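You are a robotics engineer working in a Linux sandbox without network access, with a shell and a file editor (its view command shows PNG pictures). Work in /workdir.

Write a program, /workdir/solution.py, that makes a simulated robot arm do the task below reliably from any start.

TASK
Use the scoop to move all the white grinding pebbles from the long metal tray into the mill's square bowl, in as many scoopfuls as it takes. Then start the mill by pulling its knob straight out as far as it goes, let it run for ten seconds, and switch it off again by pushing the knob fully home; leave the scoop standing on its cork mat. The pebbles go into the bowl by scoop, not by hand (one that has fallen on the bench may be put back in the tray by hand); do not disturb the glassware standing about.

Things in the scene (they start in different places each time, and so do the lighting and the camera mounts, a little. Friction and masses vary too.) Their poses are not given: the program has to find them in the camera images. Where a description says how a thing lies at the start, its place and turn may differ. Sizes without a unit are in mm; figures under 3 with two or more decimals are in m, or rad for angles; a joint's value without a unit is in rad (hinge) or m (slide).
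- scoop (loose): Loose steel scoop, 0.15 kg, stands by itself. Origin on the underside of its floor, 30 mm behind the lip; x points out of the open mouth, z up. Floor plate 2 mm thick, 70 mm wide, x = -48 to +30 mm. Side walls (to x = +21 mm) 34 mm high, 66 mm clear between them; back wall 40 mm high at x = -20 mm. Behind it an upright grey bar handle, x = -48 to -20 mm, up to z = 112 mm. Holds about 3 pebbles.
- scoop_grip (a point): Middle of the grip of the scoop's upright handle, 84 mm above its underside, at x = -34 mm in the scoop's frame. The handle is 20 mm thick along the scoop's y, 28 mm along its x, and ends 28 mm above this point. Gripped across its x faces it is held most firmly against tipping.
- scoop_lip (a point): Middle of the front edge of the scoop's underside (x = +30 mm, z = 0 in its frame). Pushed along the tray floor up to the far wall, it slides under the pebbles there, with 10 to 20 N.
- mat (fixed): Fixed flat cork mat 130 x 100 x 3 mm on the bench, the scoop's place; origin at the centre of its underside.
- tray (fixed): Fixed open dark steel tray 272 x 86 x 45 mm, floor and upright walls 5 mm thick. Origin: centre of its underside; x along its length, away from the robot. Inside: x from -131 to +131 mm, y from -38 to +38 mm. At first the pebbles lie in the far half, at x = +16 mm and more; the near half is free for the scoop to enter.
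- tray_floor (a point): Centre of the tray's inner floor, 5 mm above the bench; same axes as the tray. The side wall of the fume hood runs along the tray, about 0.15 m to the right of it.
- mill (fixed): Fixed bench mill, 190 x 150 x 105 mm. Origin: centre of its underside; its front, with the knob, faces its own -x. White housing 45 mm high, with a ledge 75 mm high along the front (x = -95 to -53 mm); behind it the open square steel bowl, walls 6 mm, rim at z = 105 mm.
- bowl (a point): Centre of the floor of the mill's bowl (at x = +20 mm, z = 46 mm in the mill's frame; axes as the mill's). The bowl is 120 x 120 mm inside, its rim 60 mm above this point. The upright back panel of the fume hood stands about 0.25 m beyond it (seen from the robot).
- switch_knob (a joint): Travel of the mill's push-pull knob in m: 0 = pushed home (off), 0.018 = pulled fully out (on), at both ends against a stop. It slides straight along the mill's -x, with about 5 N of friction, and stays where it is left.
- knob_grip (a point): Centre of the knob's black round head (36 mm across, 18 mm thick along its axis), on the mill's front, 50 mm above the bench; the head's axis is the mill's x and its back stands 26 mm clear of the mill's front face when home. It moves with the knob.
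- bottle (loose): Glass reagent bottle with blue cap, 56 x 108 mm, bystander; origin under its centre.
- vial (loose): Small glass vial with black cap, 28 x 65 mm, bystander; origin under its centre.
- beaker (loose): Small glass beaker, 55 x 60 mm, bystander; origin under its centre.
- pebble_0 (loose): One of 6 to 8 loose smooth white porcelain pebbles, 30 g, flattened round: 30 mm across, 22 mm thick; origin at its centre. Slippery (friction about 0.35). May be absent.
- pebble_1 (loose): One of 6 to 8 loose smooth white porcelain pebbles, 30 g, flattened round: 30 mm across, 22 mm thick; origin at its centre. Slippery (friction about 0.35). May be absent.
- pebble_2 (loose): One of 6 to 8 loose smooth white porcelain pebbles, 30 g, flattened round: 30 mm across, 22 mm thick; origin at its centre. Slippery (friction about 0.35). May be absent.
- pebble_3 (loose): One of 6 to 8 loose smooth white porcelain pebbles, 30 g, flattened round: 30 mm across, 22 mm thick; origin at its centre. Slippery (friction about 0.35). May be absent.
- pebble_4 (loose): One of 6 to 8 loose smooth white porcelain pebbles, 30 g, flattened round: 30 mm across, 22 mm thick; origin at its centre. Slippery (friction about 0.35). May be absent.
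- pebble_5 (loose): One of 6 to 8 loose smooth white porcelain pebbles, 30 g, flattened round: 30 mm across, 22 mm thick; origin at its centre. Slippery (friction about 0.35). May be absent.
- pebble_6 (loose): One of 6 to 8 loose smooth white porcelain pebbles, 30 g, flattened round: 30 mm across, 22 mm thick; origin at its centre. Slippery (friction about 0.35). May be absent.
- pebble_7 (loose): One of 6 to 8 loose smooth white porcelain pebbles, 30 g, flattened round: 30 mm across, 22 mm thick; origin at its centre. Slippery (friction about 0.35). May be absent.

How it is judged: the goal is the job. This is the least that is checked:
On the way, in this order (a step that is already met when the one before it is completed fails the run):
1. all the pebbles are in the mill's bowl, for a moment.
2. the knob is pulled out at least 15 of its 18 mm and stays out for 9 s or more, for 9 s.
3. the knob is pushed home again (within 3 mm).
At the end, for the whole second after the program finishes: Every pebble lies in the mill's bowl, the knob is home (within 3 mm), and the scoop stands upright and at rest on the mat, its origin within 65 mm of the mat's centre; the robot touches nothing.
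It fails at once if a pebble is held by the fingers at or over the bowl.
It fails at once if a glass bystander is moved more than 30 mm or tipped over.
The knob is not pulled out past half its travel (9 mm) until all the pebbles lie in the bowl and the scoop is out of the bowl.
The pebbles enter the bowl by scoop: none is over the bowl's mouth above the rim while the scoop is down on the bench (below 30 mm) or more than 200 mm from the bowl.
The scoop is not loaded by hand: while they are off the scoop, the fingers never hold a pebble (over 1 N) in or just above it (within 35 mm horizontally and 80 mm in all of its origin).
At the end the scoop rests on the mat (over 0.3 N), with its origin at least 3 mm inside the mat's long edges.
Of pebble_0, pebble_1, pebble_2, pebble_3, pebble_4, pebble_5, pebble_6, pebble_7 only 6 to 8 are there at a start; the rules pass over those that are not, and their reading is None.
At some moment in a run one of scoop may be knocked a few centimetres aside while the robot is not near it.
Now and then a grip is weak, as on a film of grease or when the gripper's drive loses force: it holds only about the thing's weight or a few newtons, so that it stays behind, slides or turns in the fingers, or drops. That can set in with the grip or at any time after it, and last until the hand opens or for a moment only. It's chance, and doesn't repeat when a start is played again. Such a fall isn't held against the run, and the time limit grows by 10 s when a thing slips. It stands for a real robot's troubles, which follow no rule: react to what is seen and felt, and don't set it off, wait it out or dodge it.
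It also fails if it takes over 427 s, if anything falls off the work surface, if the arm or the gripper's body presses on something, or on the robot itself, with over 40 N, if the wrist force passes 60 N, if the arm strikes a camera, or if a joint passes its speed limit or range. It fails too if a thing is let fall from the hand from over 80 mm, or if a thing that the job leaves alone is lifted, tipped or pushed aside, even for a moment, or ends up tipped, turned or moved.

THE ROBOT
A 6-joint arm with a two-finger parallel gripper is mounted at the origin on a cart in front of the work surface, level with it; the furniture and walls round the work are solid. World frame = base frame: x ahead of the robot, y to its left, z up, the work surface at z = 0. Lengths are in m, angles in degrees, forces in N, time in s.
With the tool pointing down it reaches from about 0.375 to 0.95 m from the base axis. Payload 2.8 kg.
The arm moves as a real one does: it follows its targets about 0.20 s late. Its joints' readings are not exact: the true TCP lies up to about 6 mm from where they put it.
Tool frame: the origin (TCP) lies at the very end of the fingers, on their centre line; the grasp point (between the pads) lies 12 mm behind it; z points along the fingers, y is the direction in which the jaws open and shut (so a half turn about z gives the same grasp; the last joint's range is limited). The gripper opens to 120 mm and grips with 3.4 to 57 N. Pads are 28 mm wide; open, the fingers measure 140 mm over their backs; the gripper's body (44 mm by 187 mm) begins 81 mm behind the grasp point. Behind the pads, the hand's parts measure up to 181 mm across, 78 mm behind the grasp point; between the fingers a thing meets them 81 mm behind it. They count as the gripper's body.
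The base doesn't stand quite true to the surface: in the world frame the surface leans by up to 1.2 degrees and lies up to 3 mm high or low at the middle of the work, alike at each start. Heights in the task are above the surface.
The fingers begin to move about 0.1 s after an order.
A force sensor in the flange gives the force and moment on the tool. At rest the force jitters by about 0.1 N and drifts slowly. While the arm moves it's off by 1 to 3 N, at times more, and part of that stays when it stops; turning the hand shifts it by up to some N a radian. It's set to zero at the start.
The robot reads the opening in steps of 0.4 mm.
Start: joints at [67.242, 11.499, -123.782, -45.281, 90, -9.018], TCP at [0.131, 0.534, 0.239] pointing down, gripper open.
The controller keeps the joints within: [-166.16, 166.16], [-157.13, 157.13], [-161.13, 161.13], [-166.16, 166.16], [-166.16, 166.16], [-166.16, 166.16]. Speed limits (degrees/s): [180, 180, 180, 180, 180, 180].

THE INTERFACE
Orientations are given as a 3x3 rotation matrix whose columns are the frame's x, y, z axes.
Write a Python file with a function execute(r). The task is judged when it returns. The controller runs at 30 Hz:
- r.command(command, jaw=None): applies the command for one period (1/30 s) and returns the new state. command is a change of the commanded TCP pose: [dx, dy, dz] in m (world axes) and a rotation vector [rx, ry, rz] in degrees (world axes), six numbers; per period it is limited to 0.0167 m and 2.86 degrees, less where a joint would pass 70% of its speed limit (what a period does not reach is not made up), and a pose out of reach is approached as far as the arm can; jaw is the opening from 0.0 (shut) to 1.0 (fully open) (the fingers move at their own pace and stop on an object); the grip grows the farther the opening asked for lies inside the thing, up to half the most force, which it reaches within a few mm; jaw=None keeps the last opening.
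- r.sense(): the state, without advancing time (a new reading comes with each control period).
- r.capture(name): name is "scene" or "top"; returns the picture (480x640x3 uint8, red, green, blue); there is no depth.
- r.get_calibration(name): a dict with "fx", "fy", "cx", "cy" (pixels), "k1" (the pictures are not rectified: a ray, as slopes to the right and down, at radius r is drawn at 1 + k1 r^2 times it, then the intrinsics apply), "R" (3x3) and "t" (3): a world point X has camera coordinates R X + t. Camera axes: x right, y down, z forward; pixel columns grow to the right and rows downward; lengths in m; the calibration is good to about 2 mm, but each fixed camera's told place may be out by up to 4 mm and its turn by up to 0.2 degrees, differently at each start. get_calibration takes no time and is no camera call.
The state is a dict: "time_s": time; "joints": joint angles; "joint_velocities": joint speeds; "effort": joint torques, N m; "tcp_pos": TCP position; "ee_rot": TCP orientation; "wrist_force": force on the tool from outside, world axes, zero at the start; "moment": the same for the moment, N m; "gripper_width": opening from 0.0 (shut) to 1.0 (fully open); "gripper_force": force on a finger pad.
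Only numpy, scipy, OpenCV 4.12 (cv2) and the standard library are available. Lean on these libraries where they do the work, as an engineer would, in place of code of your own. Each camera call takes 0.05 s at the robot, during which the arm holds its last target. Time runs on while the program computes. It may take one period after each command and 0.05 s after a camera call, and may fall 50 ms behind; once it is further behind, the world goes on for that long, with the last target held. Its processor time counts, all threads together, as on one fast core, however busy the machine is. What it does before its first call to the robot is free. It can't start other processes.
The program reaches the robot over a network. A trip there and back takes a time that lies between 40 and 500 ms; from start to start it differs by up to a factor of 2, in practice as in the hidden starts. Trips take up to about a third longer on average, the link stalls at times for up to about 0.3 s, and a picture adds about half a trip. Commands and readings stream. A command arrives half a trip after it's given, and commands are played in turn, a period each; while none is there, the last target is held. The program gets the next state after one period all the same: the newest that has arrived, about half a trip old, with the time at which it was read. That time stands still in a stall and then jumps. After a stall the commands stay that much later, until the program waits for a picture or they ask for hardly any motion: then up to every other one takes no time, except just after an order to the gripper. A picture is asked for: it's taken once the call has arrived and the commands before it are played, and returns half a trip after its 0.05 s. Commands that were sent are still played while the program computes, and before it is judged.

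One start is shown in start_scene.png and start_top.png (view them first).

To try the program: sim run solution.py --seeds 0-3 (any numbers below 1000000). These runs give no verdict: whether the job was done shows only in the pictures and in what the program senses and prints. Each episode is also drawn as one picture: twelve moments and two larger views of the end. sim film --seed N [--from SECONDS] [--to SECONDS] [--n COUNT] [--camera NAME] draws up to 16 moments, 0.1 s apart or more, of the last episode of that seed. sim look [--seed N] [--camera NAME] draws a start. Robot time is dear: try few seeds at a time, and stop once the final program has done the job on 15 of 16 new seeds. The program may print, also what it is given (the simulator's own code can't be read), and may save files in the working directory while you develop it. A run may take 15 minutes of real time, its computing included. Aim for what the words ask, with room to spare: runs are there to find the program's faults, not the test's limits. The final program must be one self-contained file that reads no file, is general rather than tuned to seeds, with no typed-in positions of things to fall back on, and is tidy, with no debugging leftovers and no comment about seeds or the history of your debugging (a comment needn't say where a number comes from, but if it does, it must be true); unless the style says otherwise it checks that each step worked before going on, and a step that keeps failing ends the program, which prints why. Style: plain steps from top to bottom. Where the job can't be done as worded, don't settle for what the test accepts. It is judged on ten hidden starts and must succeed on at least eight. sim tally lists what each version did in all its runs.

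View /workdir/start_scene.png

View /workdir/start_top.png

```bash
cd /workdir; ls -la; sim --help; sim run --help; sim look --help; sim film --help; nproc; python3 -V
```

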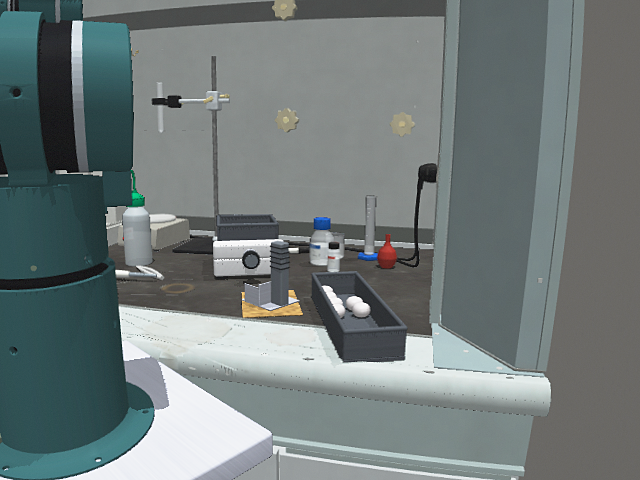

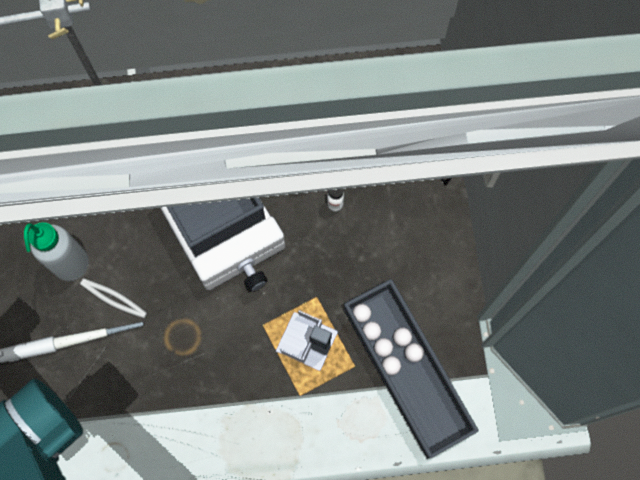

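```text
total 916
drwxr-xr-x  3 agent agent   4096 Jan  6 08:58 .
drwxr-xr-x 23 root  root    4096 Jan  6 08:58 ..
drwxr-xr-x  2 agent agent   4096 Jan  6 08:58 pics
-rw-r--r--  1 agent agent 406854 Jan  1  1970 start_scene.png
-rw-r--r--  1 agent agent 512835 Jan  1  1970 start_top.png
usage: sim [-h] {run,look,film,tally} ...

positional arguments:
  {run,look,film,tally}

options:
  -h, --help            show this help message and exit
usage: sim run [-h] [--seeds SEEDS] [--film] program

positional arguments:
  program

options:
  -h, --help     show this help message and exit
  --seeds SEEDS
  --film
usage: sim look [-h] [--seed SEED] [--camera CAMERA]

options:
  -h, --help       show this help message and exit
  --seed SEED
  --camera CAMERA
usage: sim film [-h] [--seed SEED] [--from START] [--to STOP] [--n N]
                [--camera CAMERA]

options:
  -h, --help       show this help message and exit
  --seed SEED
  --from START
  --to STOP
  --n N
  --camera CAMERA
4
Python 3.13.15
```

```bash
cd /workdir; for s in 0 1 2 3 4 5; do sim look --seed $s; done; ls -la pics; sim tally
```

```text
picture: /workdir/pics/look_1.png
picture: /workdir/pics/look_2.png
picture: /workdir/pics/look_3.png
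picture: /workdir/pics/look_4.png
picture: /workdir/pics/look_5.png
picture: /workdir/pics/look_6.png
total 2380
drwxr-xr-x 2 agent agent   4096 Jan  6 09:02 .
drwxr-xr-x 3 agent agent   4096 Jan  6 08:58 ..
-rw-r--r-- 1 agent agent 389945 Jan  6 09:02 look_1.png
-rw-r--r-- 1 agent agent 404234 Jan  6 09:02 look_2.png
-rw-r--r-- 1 agent agent 398342 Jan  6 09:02 look_3.png
-rw-r--r-- 1 agent agent 407483 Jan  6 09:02 look_4.png
-rw-r--r-- 1 agent agent 404660 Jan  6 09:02 look_5.png
-rw-r--r-- 1 agent agent 411943 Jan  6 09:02 look_6.png
no runs yet
```

```bash
cd /workdir; for s in 0 1 2 3 4 5; do sim look --seed $s --camera top; done; python3 -c "
import cv2,numpy as np
for n,o in (('a',1),('b',7)):
  im=[cv2.imread(f'pics/look_{i+o}.png') for i in range(6)]
  print(im[0].shape)
  cv2.imwrite(n+'.png',np.vstack([np.hstack(im[:3]),np.hstack(im[3:])]))
"
```

View /workdir/a.png

View /workdir/b.png

```text
picture: /workdir/pics/look_7.png
picture: /workdir/pics/look_8.png
picture: /workdir/pics/look_9.png
picture: /workdir/pics/look_10.png
picture: /workdir/pics/look_11.png
picture: /workdir/pics/look_12.png
(480, 640, 3)
(480, 640, 3)
```

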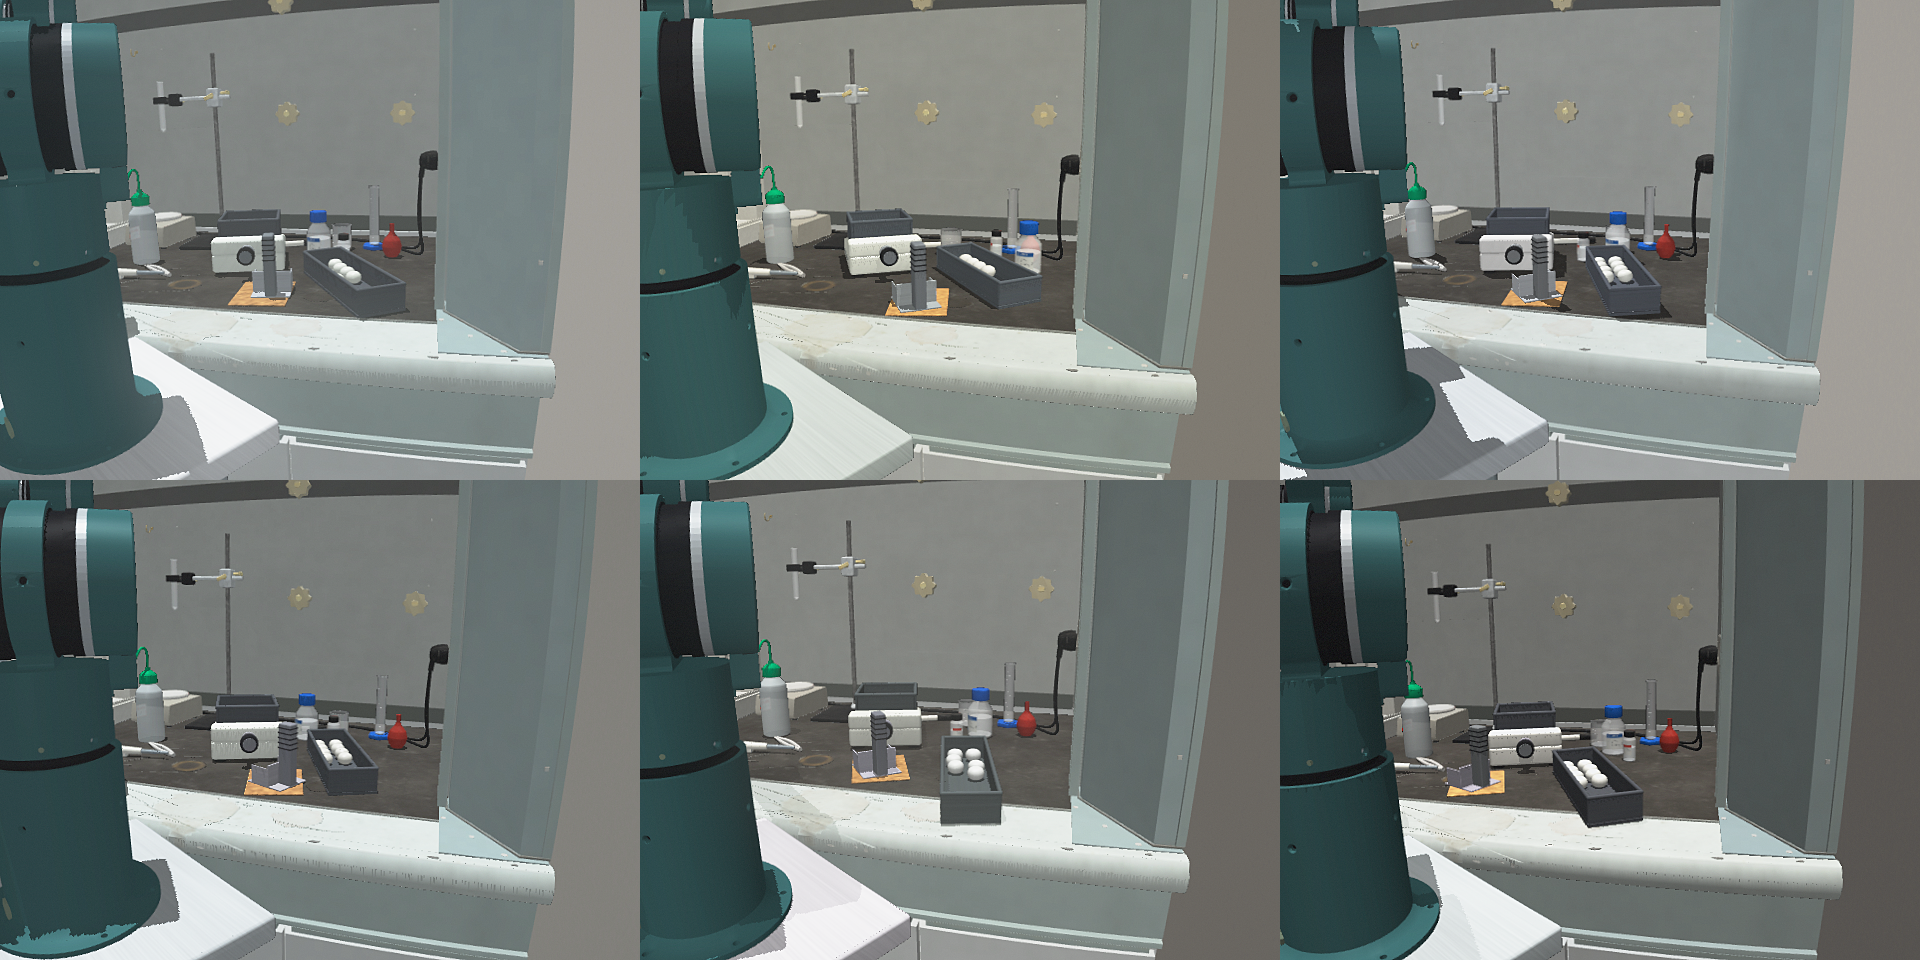

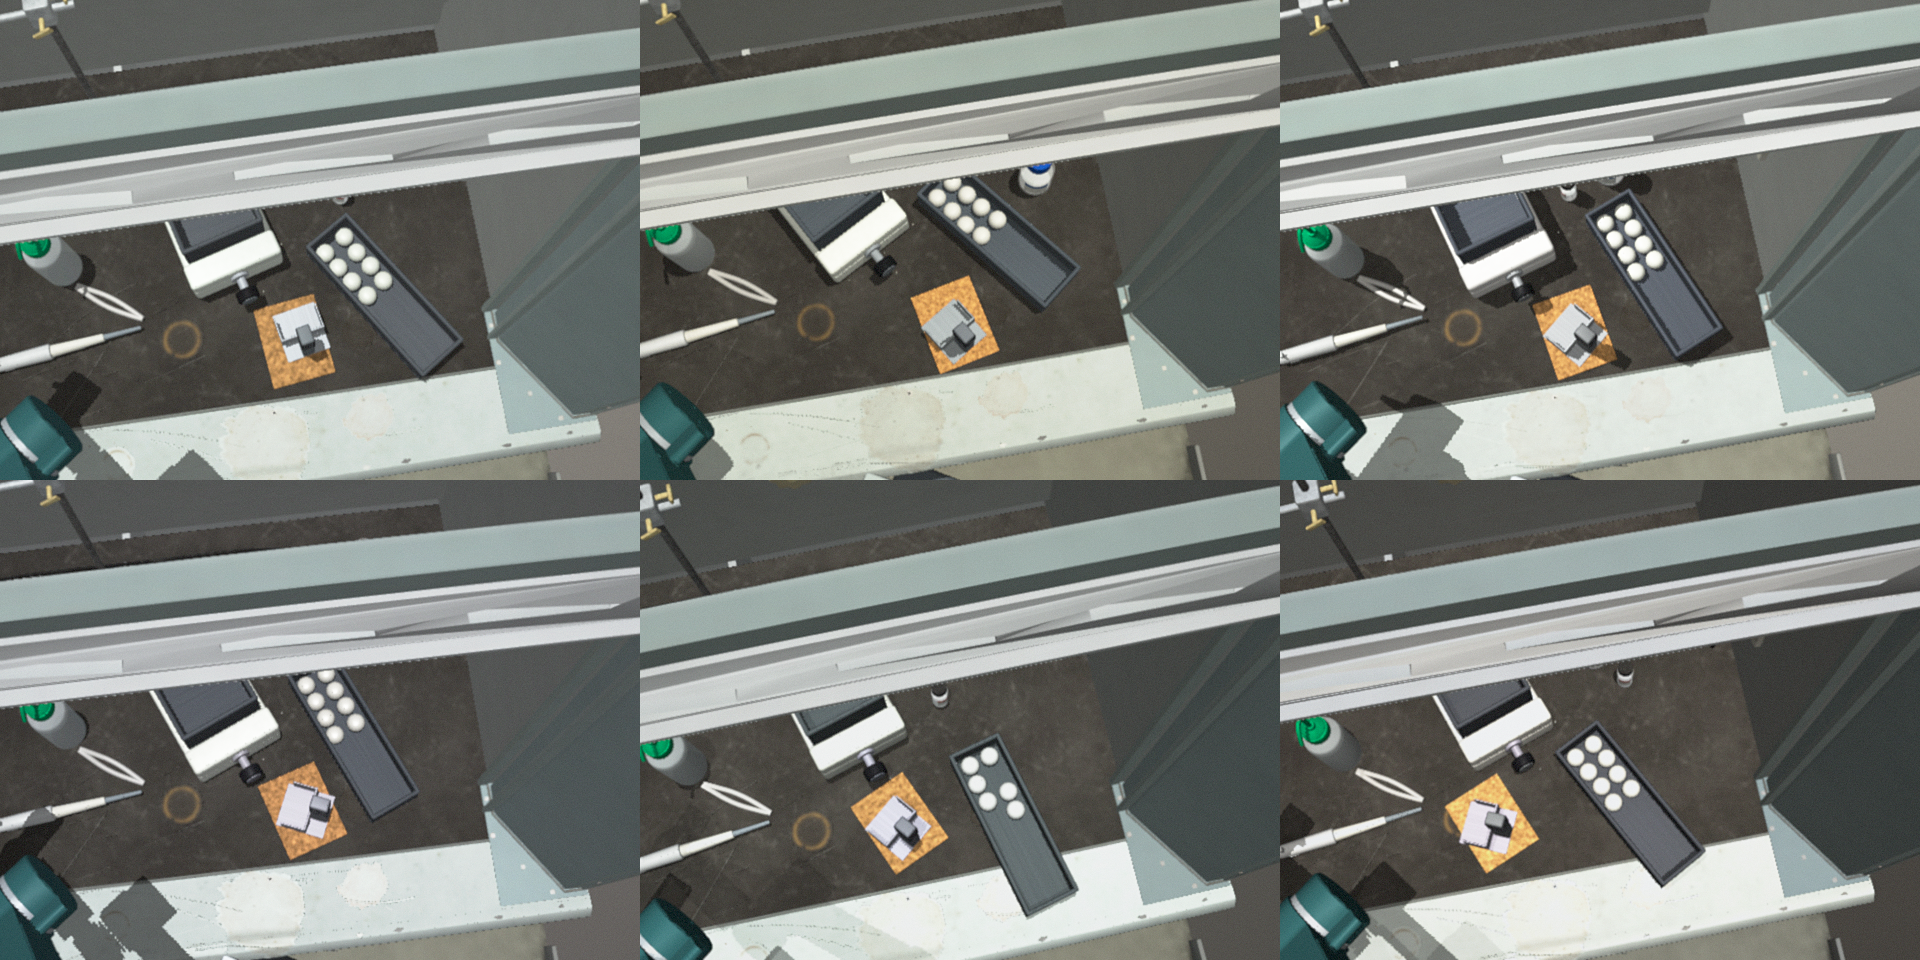

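```bash
cd /workdir; mkdir -p d; cat > grab.py <<'E'
import numpy as np, pickle, time, os
def execute(r):
    s=r.sense()
    out={'s':s}
    for n in ('scene','top'):
        out[n]=r.capture(n); out[n+'2']=r.capture(n); out['c'+n]=r.get_calibration(n)
    print(r.sense())
    print(out['cscene'],out['ctop'])
    k=int(time.time()*1000)%10**9
    print('file',k, os.getcwd())
    pickle.dump(out,open(f'd/g{k}.pkl','wb'))
E
time sim run grab.py --seeds 0-1; ls d pics
```

```text
seed 0: ran (3.06 s)
  peaks (forces smoothed over 0.04 s; joint_speed as a share of its limit): {'wrist_N': 1.06, 'joint_speed': 0.01}
  printed:
    {'time_s': 1.625, 'joints': array([  67.24523576,   11.77433291, -124.15639039,  -45.01876508,
             90.00123195,   -9.01783131]), 'joint_velocities': array([-0.08805674, -0.11930009, -0.15721494,  0.16742955, -0.00500425,
           -0.04252064]), 'effort': array([-2.65147063e-01, -2.30616391e+01,  1.53301030e+01, -3.81013564e+00,
            7.20025173e-03, -6.03231361e-04]), 'tcp_pos': array([0.12869871, 0.52979225, 0.23202399]), 'ee_rot': array([[ 0.23741599,  0.97138844, -0.00617594],
           [ 0.97128094, -0.23748298, -0.01466892],
           [-0.0157159 , -0.00251594, -0.99987333]]), 'wrist_force': array([0.2830125 , 0.5433199 , 0.79379239]), 'moment': array([ 0.02008283, -0.0138681 , -0.00344162]), 'gripper_force': 0.0, 'gripper_width': 0.9997834776815455}
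    {'fx': 473.11074367001027, 'fy': 473.11074367001027, 'cx': 319.1094930480236, 'cy': 240.69424480229523, 'k1': -0.11968551452886074, 'R': array([[ 0.67663371, -0.73560139, -0.03251793],
           [-0.19137445, -0.13304499, -0.97245815],
           [ 0.71101521,  0.66422107, -0.23079804]]), 't': array([-0.26039444,  0.19573448,  0.48162012])} {'fx': 849.8234200422212, 'fy': 849.8234200422212, 'cx': 323.5196407745572, 'cy': 236.2766516948753, 'k1': -0.07579357602606136, 'R': array([[ 0.36569725, -0.9307324 ,  0.00165112],
           [-0.89406907, -0.35178365, -0.27728823],
           [ 0.25866198,  0.09992733, -0.96078536]]), 't': array([-0.0511091 ,  0.579188  ,  1.22861173])}
    file 226204994 /workdir
seed 1: ran (3.13 s)
  peaks (forces smoothed over 0.04 s; joint_speed as a share of its limit): {'wrist_N': 1.06, 'joint_speed': 0.01}
  printed:
    {'time_s': 1.6833, 'joints': array([  67.24382088,   11.77455347, -124.1528973 ,  -45.020895  ,
             90.00129972,   -9.01916004]), 'joint_velocities': array([ 0.05702228,  0.03433477,  0.10462377, -0.08821237,  0.05983929,
           -0.14730457]), 'effort': array([-2.67980616e-01, -2.30569518e+01,  1.53344823e+01, -3.80927222e+00,
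            7.50733611e-04, -4.48420873e-03]), 'tcp_pos': array([0.12872687, 0.52982575, 0.23205682]), 'ee_rot': array([[ 0.23741802,  0.97138817, -0.00614093],
           [ 0.97128195, -0.23748424, -0.01458137],
           [-0.01562255, -0.00250269, -0.99987483]]), 'wrist_force': array([0.21825943, 0.34857955, 0.88526026]), 'moment': array([ 0.03009255, -0.01660183, -0.00192952]), 'gripper_force': 0.0, 'gripper_width': 0.9997834776815455}
    {'fx': 473.11074367001027, 'fy': 473.11074367001027, 'cx': 319.1094930480236, 'cy': 240.69424480229523, 'k1': -0.11968551452886074, 'R': array([[ 0.67627612, -0.7366272 , -0.00556545],
           [-0.17764599, -0.15575022, -0.97169119],
           [ 0.71490734,  0.65812023, -0.23618903]]), 't': array([-0.26606078,  0.19607439,  0.45910511])} {'fx': 849.8234200422212, 'fy': 849.8234200422212, 'cx': 323.5196407745572, 'cy': 236.2766516948753, 'k1': -0.07579357602606136, 'R': array([[ 0.34686012, -0.93788918, -0.00720752],
           [-0.90801388, -0.33386653, -0.25306903],
           [ 0.23494435,  0.09432408, -0.96742138]]), 't': array([-0.04640564,  0.54663257,  1.24065505])}
    file 226205022 /workdir
2 run
d:
g226204994.pkl
g226205022.pkl

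pics:
look_1.png
look_10.png
look_11.png
look_12.png
look_2.png
look_3.png
look_4.png
look_5.png
look_6.png
look_7.png
look_8.png
look_9.png

real	0m4.408s
user	0m0.027s
sys	0m0.004s
```

```bash
cd /workdir; rm d/*; sim run grab.py --seeds 0-11 | grep -E "seed|file"; cat > lib.py <<'E'
import numpy as np, cv2, pickle, glob
def load():
    return [pickle.load(open(f,'rb')) for f in sorted(glob.glob('d/g*.pkl'))]
def proj(c,X):
    P=np.asarray(X,float)@c['R'].T+c['t']; u=P[...,:2]/P[...,2:]
    u=u*(1+c['k1']*(u**2).sum(-1,keepdims=True))
    return u*[c['fx'],c['fy']]+[c['cx'],c['cy']]
def ray(c,p):
    d=(np.asarray(p,float)-[c['cx'],c['cy']])/[c['fx'],c['fy']];u=d.copy()
    for _ in range(10): u=d/(1+c['k1']*(u**2).sum(-1,keepdims=True))
    return np.concatenate([u,np.ones(u.shape[:-1]+(1,))],-1)@c['R']
def org(c): return -c['R'].T@c['t']
def onz(c,p,z):
    d=ray(c,p);o=org(c);return o+d*((z-o[2])/d[...,2:])
def tri(c1,p1,c2,p2):
    a,b=ray(c1,p1),ray(c2,p2);o1,o2=org(c1),org(c2)
    s=np.linalg.lstsq(np.c_[a,-b],o2-o1,rcond=None)[0]
    return (o1+a*s[0]+o2+b*s[1])/2,np.linalg.norm(o1+a*s[0]-o2-b*s[1])
E
python3 -c "
from lib import *
np.set_printoptions(precision=3,suppress=True)
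D=load()
for d in D: print(org(d['cscene']),org(d['ctop']))
d=D[0]
for n,p in dict(mat=(295,340),trayfar=(327,230),traynear=(443,360),mill=(238,280),hoodcorner=(497,368),sillL=(100,418),wallback=(465,182),wash=(65,280)).items(): print(n,onz(d['ctop'],p,0))
for i in (0,1,2,4):
  d=D[i]
  a=cv2.resize(d['top'][160:420,150:490],None,fx=3,fy=3,interpolation=cv2.INTER_CUBIC)
  b=cv2.resize(d['scene'][170:365,175:430],None,fx=4,fy=4,interpolation=cv2.INTER_CUBIC)
  cv2.imwrite(f'z{i}.png',np.hstack([a,b])[...,::-1])
print(np.std(d['top'].astype(float)-d['top2']),np.std(d['scene'].astype(float)-d['scene2']))
"
```

View /workdir/z0.png

View /workdir/z1.png

```text
seed 0: ran (3.06 s)
    file 226238324 /workdir
seed 1: ran (3.13 s)
    file 226238434 /workdir
seed 2: ran (3.08 s)
    file 226240497 /workdir
seed 3: ran (3.13 s)
    file 226240878 /workdir
seed 4: ran (2.82 s)
    file 226243714 /workdir
seed 5: ran (2.56 s)
    file 226244260 /workdir
seed 6: ran (3.5 s)
    file 226247836 /workdir
seed 7: ran (2.96 s)
    file 226248486 /workdir
seed 8: ran (2.86 s)
    file 226250751 /workdir
seed 9: ran (2.6 s)
    file 226250720 /workdir
seed 10: ran (3.28 s)
    file 226253594 /workdir
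seed 11: ran (2.73 s)
    file 226253626 /workdir
[-0.129 -0.485  0.293] [0.219 0.033 1.341]
[-0.113 -0.468  0.297] [0.221 0.022 1.338]
[-0.133 -0.487  0.304] [0.206 0.015 1.365]
[-0.124 -0.476  0.308] [0.221 0.015 1.36 ]
[-0.117 -0.465  0.317] [0.223 0.02  1.336]
[-0.123 -0.459  0.295] [0.197 0.021 1.365]
[-0.111 -0.459  0.318] [0.205 0.002 1.365]
[-0.142 -0.48   0.291] [0.223 0.032 1.334]
[-0.131 -0.454  0.294] [0.193 0.015 1.361]
[-0.145 -0.467  0.315] [0.196 0.028 1.355]
[-0.142 -0.466  0.292] [0.209 0.019 1.368]
[-0.141 -0.462  0.315] [0.199 0.02  1.335]
mat [0.404 0.152 0.   ]
trayfar [0.592 0.171 0.   ]
traynear [ 0.459 -0.077  0.   ]
mill [0.46  0.275 0.   ]
hoodcorner [ 0.479 -0.161  0.   ]
sillL [0.178 0.389 0.   ]
wallback [ 0.755 -0.013  0.   ]
wash [0.357 0.538 0.   ]
3.7485512187385526 1.4683899369019997
```

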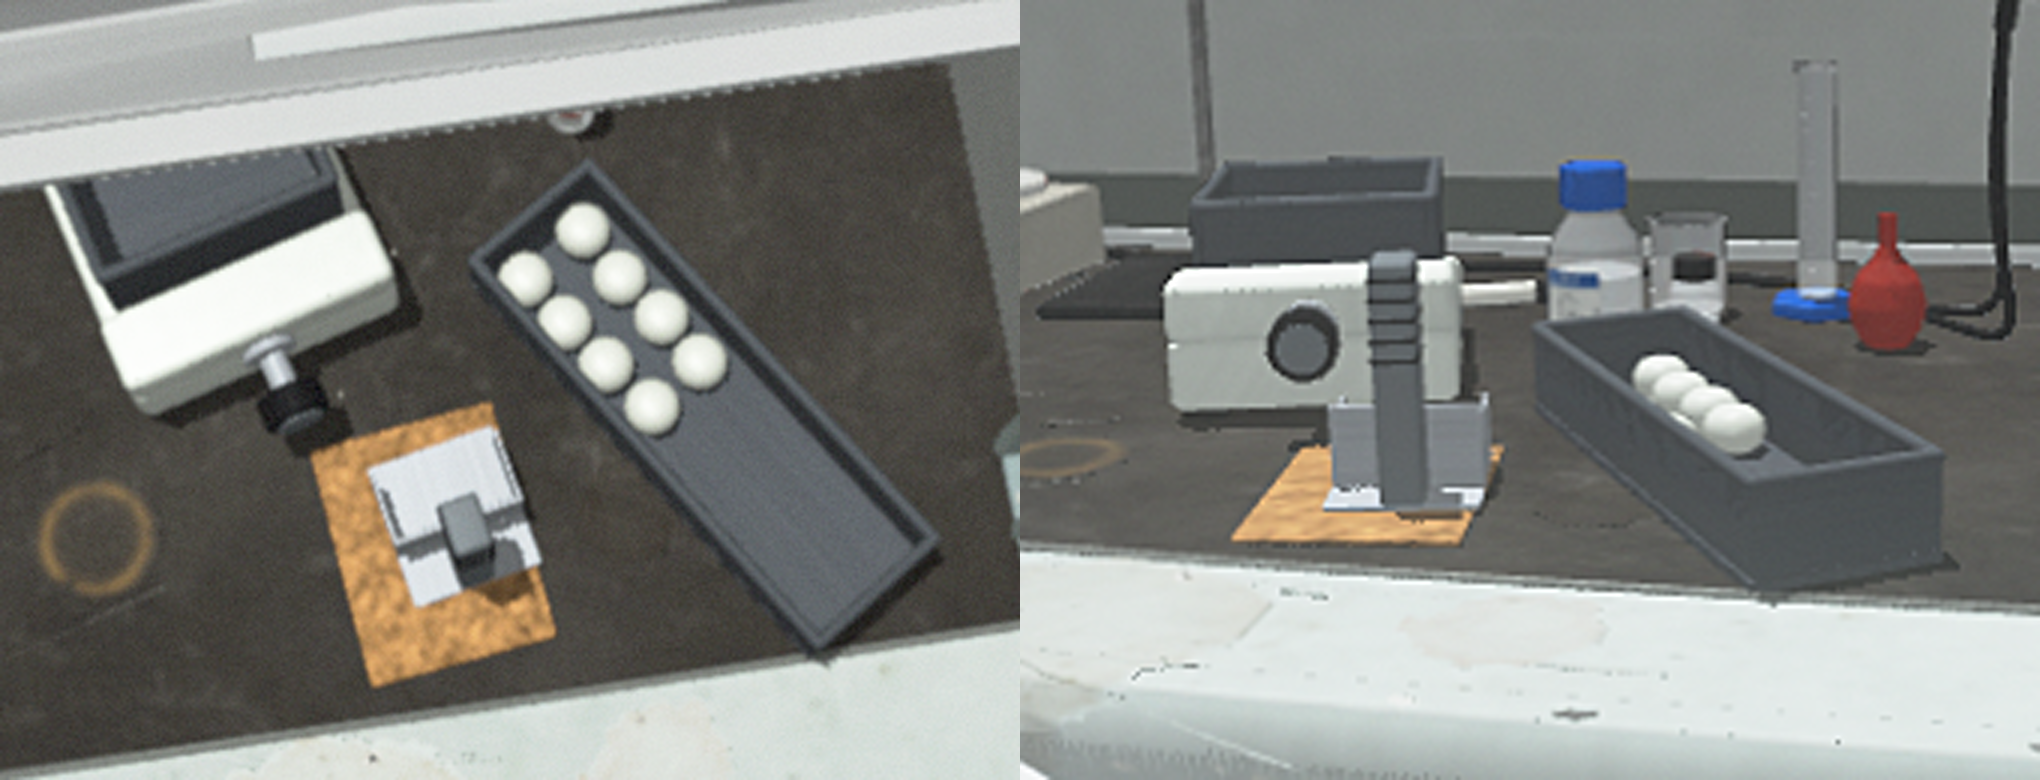

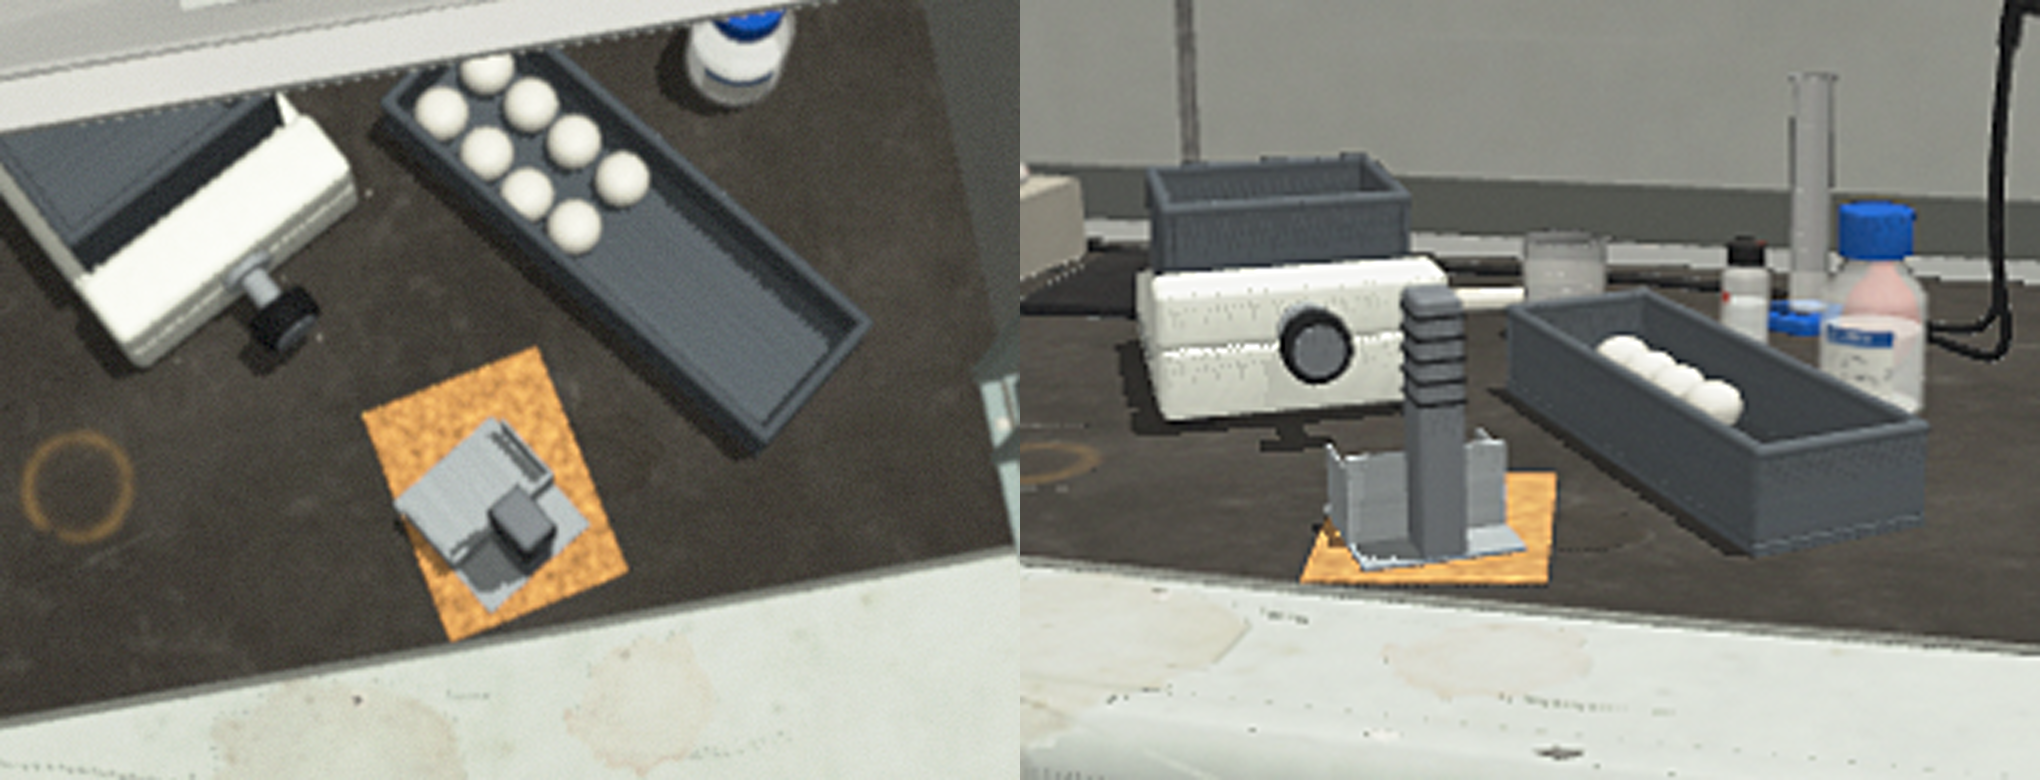

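```bash
cd /workdir; cat > kin.py <<'E'
import numpy as np, pickle
from scipy.spatial.transform import Rotation as Ro
def execute(r):
    L=[];P=[]
    def go(c,n,jaw=None):
        for i in range(n): L.append((np.array(c,float),r.command(c,jaw)))
    def rest(n=30): go([0]*6,n)
    def pic(): P.append((r.sense(),r.capture('scene'),r.capture('top')))
    rest(); pic()
    go([0.004,-0.006,0,0,0,0],60); rest(); pic()
    go([0.0,-0.002,0,0,0,-1.],50); rest(); pic()
    go([0,0,0,.5,0,0],40); rest()
    go([0,0,0,-.5,0,0],40); go([0,0,0,0,.5,0],40); rest(); pic()
    go([0,0,0,0,-.5,0],80); rest(); pic()
    go([0,0,0,0,.5,0],40); go([0.002,0.002,0,0,0,0],40,0.0); rest(); pic()
    pickle.dump((L,P,r.get_calibration('scene'),r.get_calibration('top')),open('d/kin.pkl','wb'))
E
sim run kin.py --seeds 0 --film; ls pics; sim film --seed 0 --camera foo
```

```text
seed 0: ran (26.62 s)
  peaks (forces smoothed over 0.04 s; joint_speed as a share of its limit): {'wrist_N': 1.75, 'joint_speed': 0.22}
seed 0 drawn, picture: /workdir/pics/film_15_0.png
1 run
film_15_0.png
look_1.png
look_10.png
look_11.png
look_12.png
look_2.png
look_3.png
look_4.png
look_5.png
look_6.png
look_7.png
look_8.png
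look_9.png
refused: cameras: scene, top
```

View /workdir/pics/film_15_0.png

```bash
cd /workdir; cat > fitkin.py <<'E'
from lib import *
from scipy.spatial.transform import Rotation as Ro
from scipy.optimize import least_squares
np.set_printoptions(precision=4,suppress=True,linewidth=160)
L,P,cs,ct=pickle.load(open('d/kin.pkl','rb'))
cv2.imwrite('a.png',np.vstack([np.hstack([p[1] for p in P[1::2]]),np.hstack([p[2] for p in P[1::2]])])[...,::-1])
q=np.radians([s['joints'] for c,s in L]);X=np.array([s['tcp_pos'] for c,s in L]);R=np.array([s['ee_rot'] for c,s in L])
cum=np.cumsum([c for c,s in L],0)
for i in range(0,len(L),12): print(i,round(L[i][1]['time_s'],2),np.degrees(q[i]).round(1),X[i],(X[i]-cum[i,:3]-[.131,.534,.239])*1000,R[i][:,2],L[i][1]['wrist_force'].round(1),round(L[i][1]['gripper_width'],3))
def fk(p,q):
    d1,a2,a3,d4,d5,d6=p
    t2=q[:,1];t3=t2-q[:,2];t4=t3+q[:,3]
    return t2,t3,t4
t2=q[:,1];t3=t2-q[:,2];t4=t3+q[:,3]
c,s=np.cos(q[:,0]),np.sin(q[:,0])
def loc(V): return np.c_[c*V[:,0]+s*V[:,1],-s*V[:,0]+c*V[:,1],V[:,2]]
Xl=loc(X);Zl=loc(R[:,:,2]);o=np.ones(len(q));z=0*o
cols=[np.c_[z,z,o],np.c_[z,o,z],np.c_[o,z,z]]+[np.c_[np.sin(t),z,np.cos(t)] for t in (t2,t3,t4)]+[Zl]
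A=np.stack([k.ravel() for k in cols],1);x=np.linalg.lstsq(A,Xl.ravel(),rcond=None)[0];print(x,np.abs(A@x-Xl.ravel()).max())
E
python3 fitkin.py
```

View /workdir/a.png

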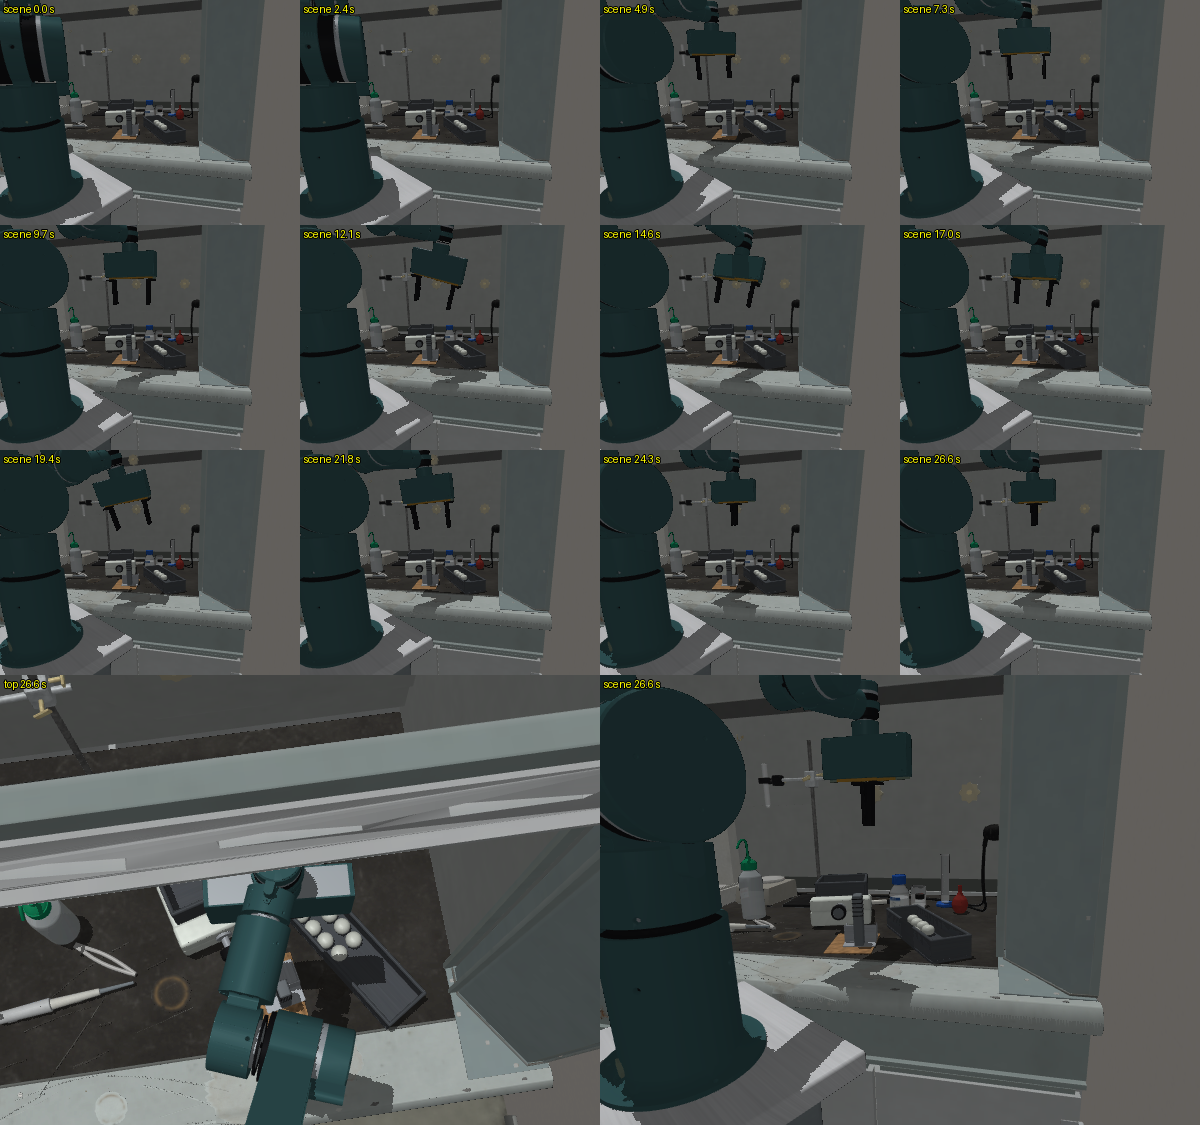

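```text
0 0.0 [  67.2   11.8 -124.2  -45.    90.    -9. ] [0.1286 0.5296 0.2318] [-2.3561 -4.3817 -7.2072] [-0.0064 -0.0152 -0.9999] [0. 0. 0.] 1.0
12 0.27 [  67.2   11.8 -124.1  -45.    90.    -9. ] [0.1288 0.5301 0.2324] [-2.1912 -3.9318 -6.6061] [-0.0058 -0.0138 -0.9999] [-0.3  0.1  0.6] 1.0
24 0.71 [  67.2   11.8 -124.2  -45.    90.    -9. ] [0.1287 0.5298 0.2321] [-2.2778 -4.1688 -6.9345] [-0.0061 -0.0146 -0.9999] [-0.4  0.1  0.2] 1.0
36 1.95 [  67.2   11.8 -124.2  -45.    90.    -9. ] [0.1287 0.5298 0.232 ] [-30.2881  37.8143  -6.9513] [-0.0061 -0.0146 -0.9999] [0.9 1.  0.2] 1.0
48 2.36 [  64.     8.8 -127.4  -45.9   90.   -12.4] [0.1497 0.5031 0.2362] [-57.2501  83.0559  -2.8306] [-0.0031 -0.0062 -1.    ] [-1.2  1.3 -0.2] 1.0
60 2.74 [  55.7    2.8 -134.3  -46.8   90.   -20.6] [0.1942 0.4372 0.2371] [-60.8455  89.1973  -1.883 ] [-0.0031 -0.0045 -1.    ] [-0.4  1.8 -0.7] 1.0
72 3.17 [  44.5   -3.1 -140.1  -46.9   90.   -31.8] [0.2452 0.3616 0.238 ] [-57.7628  85.6274  -1.0195] [-0.0015 -0.0015 -1.    ] [-0.5  1.  -0.6] 1.0
84 3.54 [  33.4   -6.7 -143.3  -46.9   90.   -42.9] [0.2917 0.2955 0.2398] [-59.2907  91.4536   0.7689] [ 0.0053  0.0035 -1.    ] [ 0.   0.4 -0.8] 1.0
96 3.98 [  20.1   -8.2 -144.4  -46.6   90.   -56.2] [0.3436 0.2173 0.2397] [-27.4398  43.3174   0.6901] [ 0.0058  0.0021 -1.    ] [-0.1  0.6  0.1] 1.0
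108 4.37 [  13.3   -7.8 -144.1  -46.6   90.   -62.9] [0.3684 0.1756 0.2391] [-2.5737  1.5609  0.0606] [ 0.0039  0.0008 -1.    ] [-1.   0.4 -0.5] 1.0
120 5.63 [  13.    -7.4 -143.8  -46.4   90.   -63.2] [0.3706 0.1743 0.2385] [-0.3859  2.2576 -0.4867] [ 0. -0. -1.] [-0.9  0.4  0.4] 1.0
132 6.05 [  12.8   -7.4 -143.8  -46.4   90.   -62.8] [0.3711 0.173  0.2384] [ 0.0911 25.0393 -0.5739] [-0.0004 -0.     -1.    ] [-0.7  0.9  0.4] 1.0
144 6.46 [   9.9   -8.6 -144.6  -46.    90.   -55.4] [0.3734 0.1526 0.2392] [ 2.41   28.589   0.1837] [ 0.0006  0.0001 -1.    ] [0.4 0.5 0.1] 1.0
156 6.87 [   6.3  -10.1 -145.6  -45.6   90.   -46.8] [0.3734 0.128  0.2393] [ 2.4285 27.9737  0.3229] [ 0.0009  0.0001 -1.    ] [1.1 0.9 0.9] 1.0
168 7.26 [   2.8  -11.3 -146.5  -45.2   90.   -38.6] [0.3734 0.1043 0.2394] [ 2.4201 28.2981  0.4294] [ 0.001  0.    -1.   ] [ 2.1 -0.   0.1] 1.0
180 7.65 [  -0.9  -12.4 -147.2  -44.9   90.   -30.5] [0.3734 0.0806 0.2395] [2.3901 6.639  0.5028] [ 0.0011 -0.0002 -1.    ] [ 2.8 -2.2  0.4] 1.0
192 8.06 [  -1.8  -12.9 -147.7  -44.8   90.   -28.2] [0.3711 0.0744 0.2387] [ 0.0725  0.4172 -0.2799] [ 0.0003 -0.     -1.    ] [ 3.8 -1.5  0.3] 1.0
204 9.33 [  -1.9  -12.9 -147.7  -44.8   90.   -28.1] [0.3706 0.0743 0.2385] [-0.3867  0.2653 -0.4921] [-0. -0. -1.] [ 3.3 -1.6  0.8] 1.0
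216 9.73 [  -3.   -13.2 -147.9  -44.5   91.7  -29.2] [0.3706 0.074  0.2385] [-0.4337 -0.041  -0.5068] [-0.0002  0.0295 -0.9996] [ 3.5 -2.1  0.2] 1.0
228 10.11 [  -6.1  -13.9 -148.1  -43.5   96.5  -32.4] [0.3705 0.0741 0.2384] [-0.4589  0.1066 -0.5765] [-0.0005  0.1134 -0.9936] [ 3.  -1.1  1.4] 1.0
240 10.53 [ -10.2  -14.5 -148.3  -41.4  102.7  -36.8] [0.3705 0.0742 0.2384] [-0.4712  0.1806 -0.5914] [-0.0006  0.2228 -0.9749] [ 3.1 -1.8  0.9] 1.0
252 10.93 [ -13.9  -14.8 -148.3  -38.7  108.1  -40.9] [0.3693 0.0743 0.2372] [-1.6806  0.3463 -1.7572] [-0.003   0.3203 -0.9473] [ 3.  -2.1  0.3] 1.0
264 11.32 [ -14.6  -14.8 -148.3  -38.   109.3  -41.8] [0.3689 0.0747 0.237 ] [-2.0698  0.7495 -2.0277] [-0.0033  0.3424 -0.9396] [ 2.3 -2.3  0.2] 1.0
276 11.73 [ -14.7  -14.8 -148.1  -38.   109.3  -41.8] [0.3705 0.0743 0.2384] [-0.5324  0.3208 -0.6214] [-0.0003  0.3421 -0.9397] [ 3.5 -1.7  0.9] 1.0
288 12.14 [ -13.1  -14.8 -148.1  -39.2  106.8  -39.8] [0.3711 0.0731 0.2391] [ 0.1057 -0.877   0.1448] [ 0.0005  0.2966 -0.955 ] [ 3.3 -2.2  0.6] 1.0
300 12.53 [  -9.3  -14.7 -148.1  -41.9  101.3  -35.8] [0.3723 0.0741 0.2412] [1.3254 0.066  2.2266] [ 0.0059  0.1984 -0.9801] [ 3.2 -1.1  0.7] 1.0
312 12.93 [  -5.4  -13.8 -148.1  -43.8   95.5  -31.7] [0.3701 0.0744 0.2381] [-0.895   0.4239 -0.9021] [-0.0012  0.0959 -0.9954] [ 3.1 -2.3  0.7] 1.0
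324 13.33 [  -2.1  -12.8 -147.1  -43.6   90.4  -28.4] [0.371  0.0746 0.2387] [ 0.0062  0.5741 -0.3474] [-0.0116  0.0081 -0.9999] [ 2.2 -1.6  1. ] 1.0
336 13.72 [  -1.7  -11.3 -142.4  -35.    89.8  -28. ] [0.3714 0.0743 0.2385] [ 0.3611  0.2505 -0.5086] [-0.1068 -0.0002 -0.9943] [ 2.9 -1.8 -0.6] 1.0
348 14.12 [  -1.6   -9.  -137.4  -26.4   89.6  -27.8] [0.3714 0.0742 0.2382] [ 0.3868  0.2451 -0.7989] [-0.2081 -0.0003 -0.9781] [ 2.8 -2.2 -0.2] 1.0
360 14.53 [  -1.5   -5.9 -132.3  -18.2   89.5  -27.7] [0.3715 0.0742 0.2379] [ 0.5236  0.2462 -1.0672] [-0.3111 -0.0003 -0.9504] [ 2.3 -1.8 -0.4] 1.0
372 14.94 [  -1.5   -5.1 -130.8  -15.8   89.5  -27.7] [0.3706 0.0743 0.2384] [-0.3543  0.2804 -0.5998] [-0.341  -0.0001 -0.9401] [ 2.7 -2.3 -1.3] 1.0
384 16.23 [  -1.5   -5.1 -130.7  -15.7   89.5  -27.7] [0.3706 0.0743 0.2385] [-0.402   0.2692 -0.493 ] [-0.342  -0.0001 -0.9397] [ 2.7 -2.  -1.2] 1.0
396 16.62 [  -1.5   -5.6 -131.7  -17.5   89.5  -27.7] [0.3717 0.0743 0.238 ] [ 0.7425  0.3252 -0.9857] [-0.3205 -0.0005 -0.9472] [ 2.2 -1.3 -1.3] 1.0
408 17.02 [  -1.5   -8.6 -136.5  -24.7   89.5  -27.7] [0.3706 0.0743 0.2384] [-0.3682  0.2738 -0.5811] [-0.2285 -0.003  -0.9735] [ 2.8 -1.8  0.3] 1.0
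420 17.41 [  -1.5  -11.  -141.3  -32.9   89.6  -27.8] [0.3706 0.0747 0.2386] [-0.4366  0.6598 -0.4432] [-0.1299 -0.0041 -0.9915] [ 3.5 -2.7 -0.7] 1.0
432 17.82 [  -1.5  -12.7 -146.6  -42.8   89.8  -27.9] [0.3706 0.0754 0.2387] [-0.4168  1.4244 -0.2818] [-0.0207 -0.0038 -0.9998] [ 3.4 -1.7  0.4] 1.0
444 18.21 [  -1.6  -13.1 -151.5  -53.1   89.9  -28.1] [0.3708 0.0758 0.2392] [-0.1934  1.7524  0.2081] [ 0.081  -0.0032 -0.9967] [ 2.1 -2.2 -0.1] 1.0
456 18.62 [  -1.7  -11.8 -156.8  -66.4   90.2  -28.2] [0.3719 0.0757 0.2422] [0.9429 1.7077 3.2299] [ 0.1973 -0.0028 -0.9803] [ 2.5 -1.  -0.2] 1.0
468 19.02 [  -1.8   -7.4 -160.6  -80.2   90.3  -28.2] [0.3762 0.0757 0.2451] [5.1584 1.6595 6.0594] [ 0.2921 -0.0034 -0.9564] [ 2.9 -2.7  1. ] 1.0
480 19.43 [  -1.6   -4.7 -161.   -85.7   90.3  -27.7] [0.3846 0.0771 0.2497] [13.5551  3.1469 10.6541] [ 0.3317 -0.0031 -0.9434] [ 2.7 -2.   1.3] 1.0
492 20.68 [  -1.5   -4.4 -161.1  -85.9   90.4  -27.7] [0.3841 0.0776 0.2483] [13.0746  3.6053  9.3376] [ 0.3297 -0.0021 -0.9441] [ 3.3 -2.2  2.1] 1.0
504 21.12 [  -1.5   -5.  -160.9  -83.5   90.4  -27.7] [0.3799 0.0778 0.2429] [8.9037 3.7757 3.8575] [ 0.3036 -0.0013 -0.9528] [ 2.2 -1.3  0.4] 1.0
516 21.52 [  -1.4   -9.7 -156.4  -69.    90.4  -27.6] [0.3808 0.0785 0.2432] [9.802  4.4971 4.2213] [ 0.2139  0.0014 -0.9769] [ 3.1 -1.9  1. ] 1.0
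528 21.92 [  -1.3  -11.7 -151.5  -56.1   90.3  -27.6] [0.3806 0.0789 0.2426] [9.5877 4.8992 3.5886] [ 0.1115  0.0031 -0.9938] [ 2.8 -1.9  1.8] 1.0
540 22.15 [  -1.3  -11.9 -148.5  -49.5   90.2  -27.5] [0.3805 0.0789 0.2424] [-12.4655 -17.1256   3.3647] [ 0.0503  0.003  -0.9987] [ 3.  -1.7  0.2] 1.0
552 22.71 [   0.2   -9.9 -143.1  -42.4   90.   -26. ] [0.393  0.0877 0.2476] [-23.9925 -32.3175   8.6301] [-0.0132 -0.0009 -0.9999] [ 3.7 -2.2  0.3] 0.212
564 23.1 [   3.2   -5.5 -139.5  -43.    89.9  -23. ] [0.4154 0.1097 0.2476] [-25.5724 -34.319    8.6119] [-0.0165 -0.002  -0.9999] [ 2.4 -1.4  0.5] 0.003
576 23.51 [   6.2   -1.1 -135.5  -43.6   89.9  -20.1] [0.4406 0.134  0.2482] [-10.4415 -20.0162   9.1567] [-0.0139 -0.0026 -0.9999] [ 2.7 -1.5  0.3] 0.003
588 23.92 [   8.4    2.7 -131.7  -43.6   89.9  -17.8] [0.4625 0.1555 0.2484] [11.5317  1.5185  9.3682] [-0.0122 -0.0028 -0.9999] [ 3.1 -1.8 -0.1] 0.003
[0.3299 0.0862 0.     0.4193 0.369  0.1999 0.2401] 4.440892098500626e-16
```

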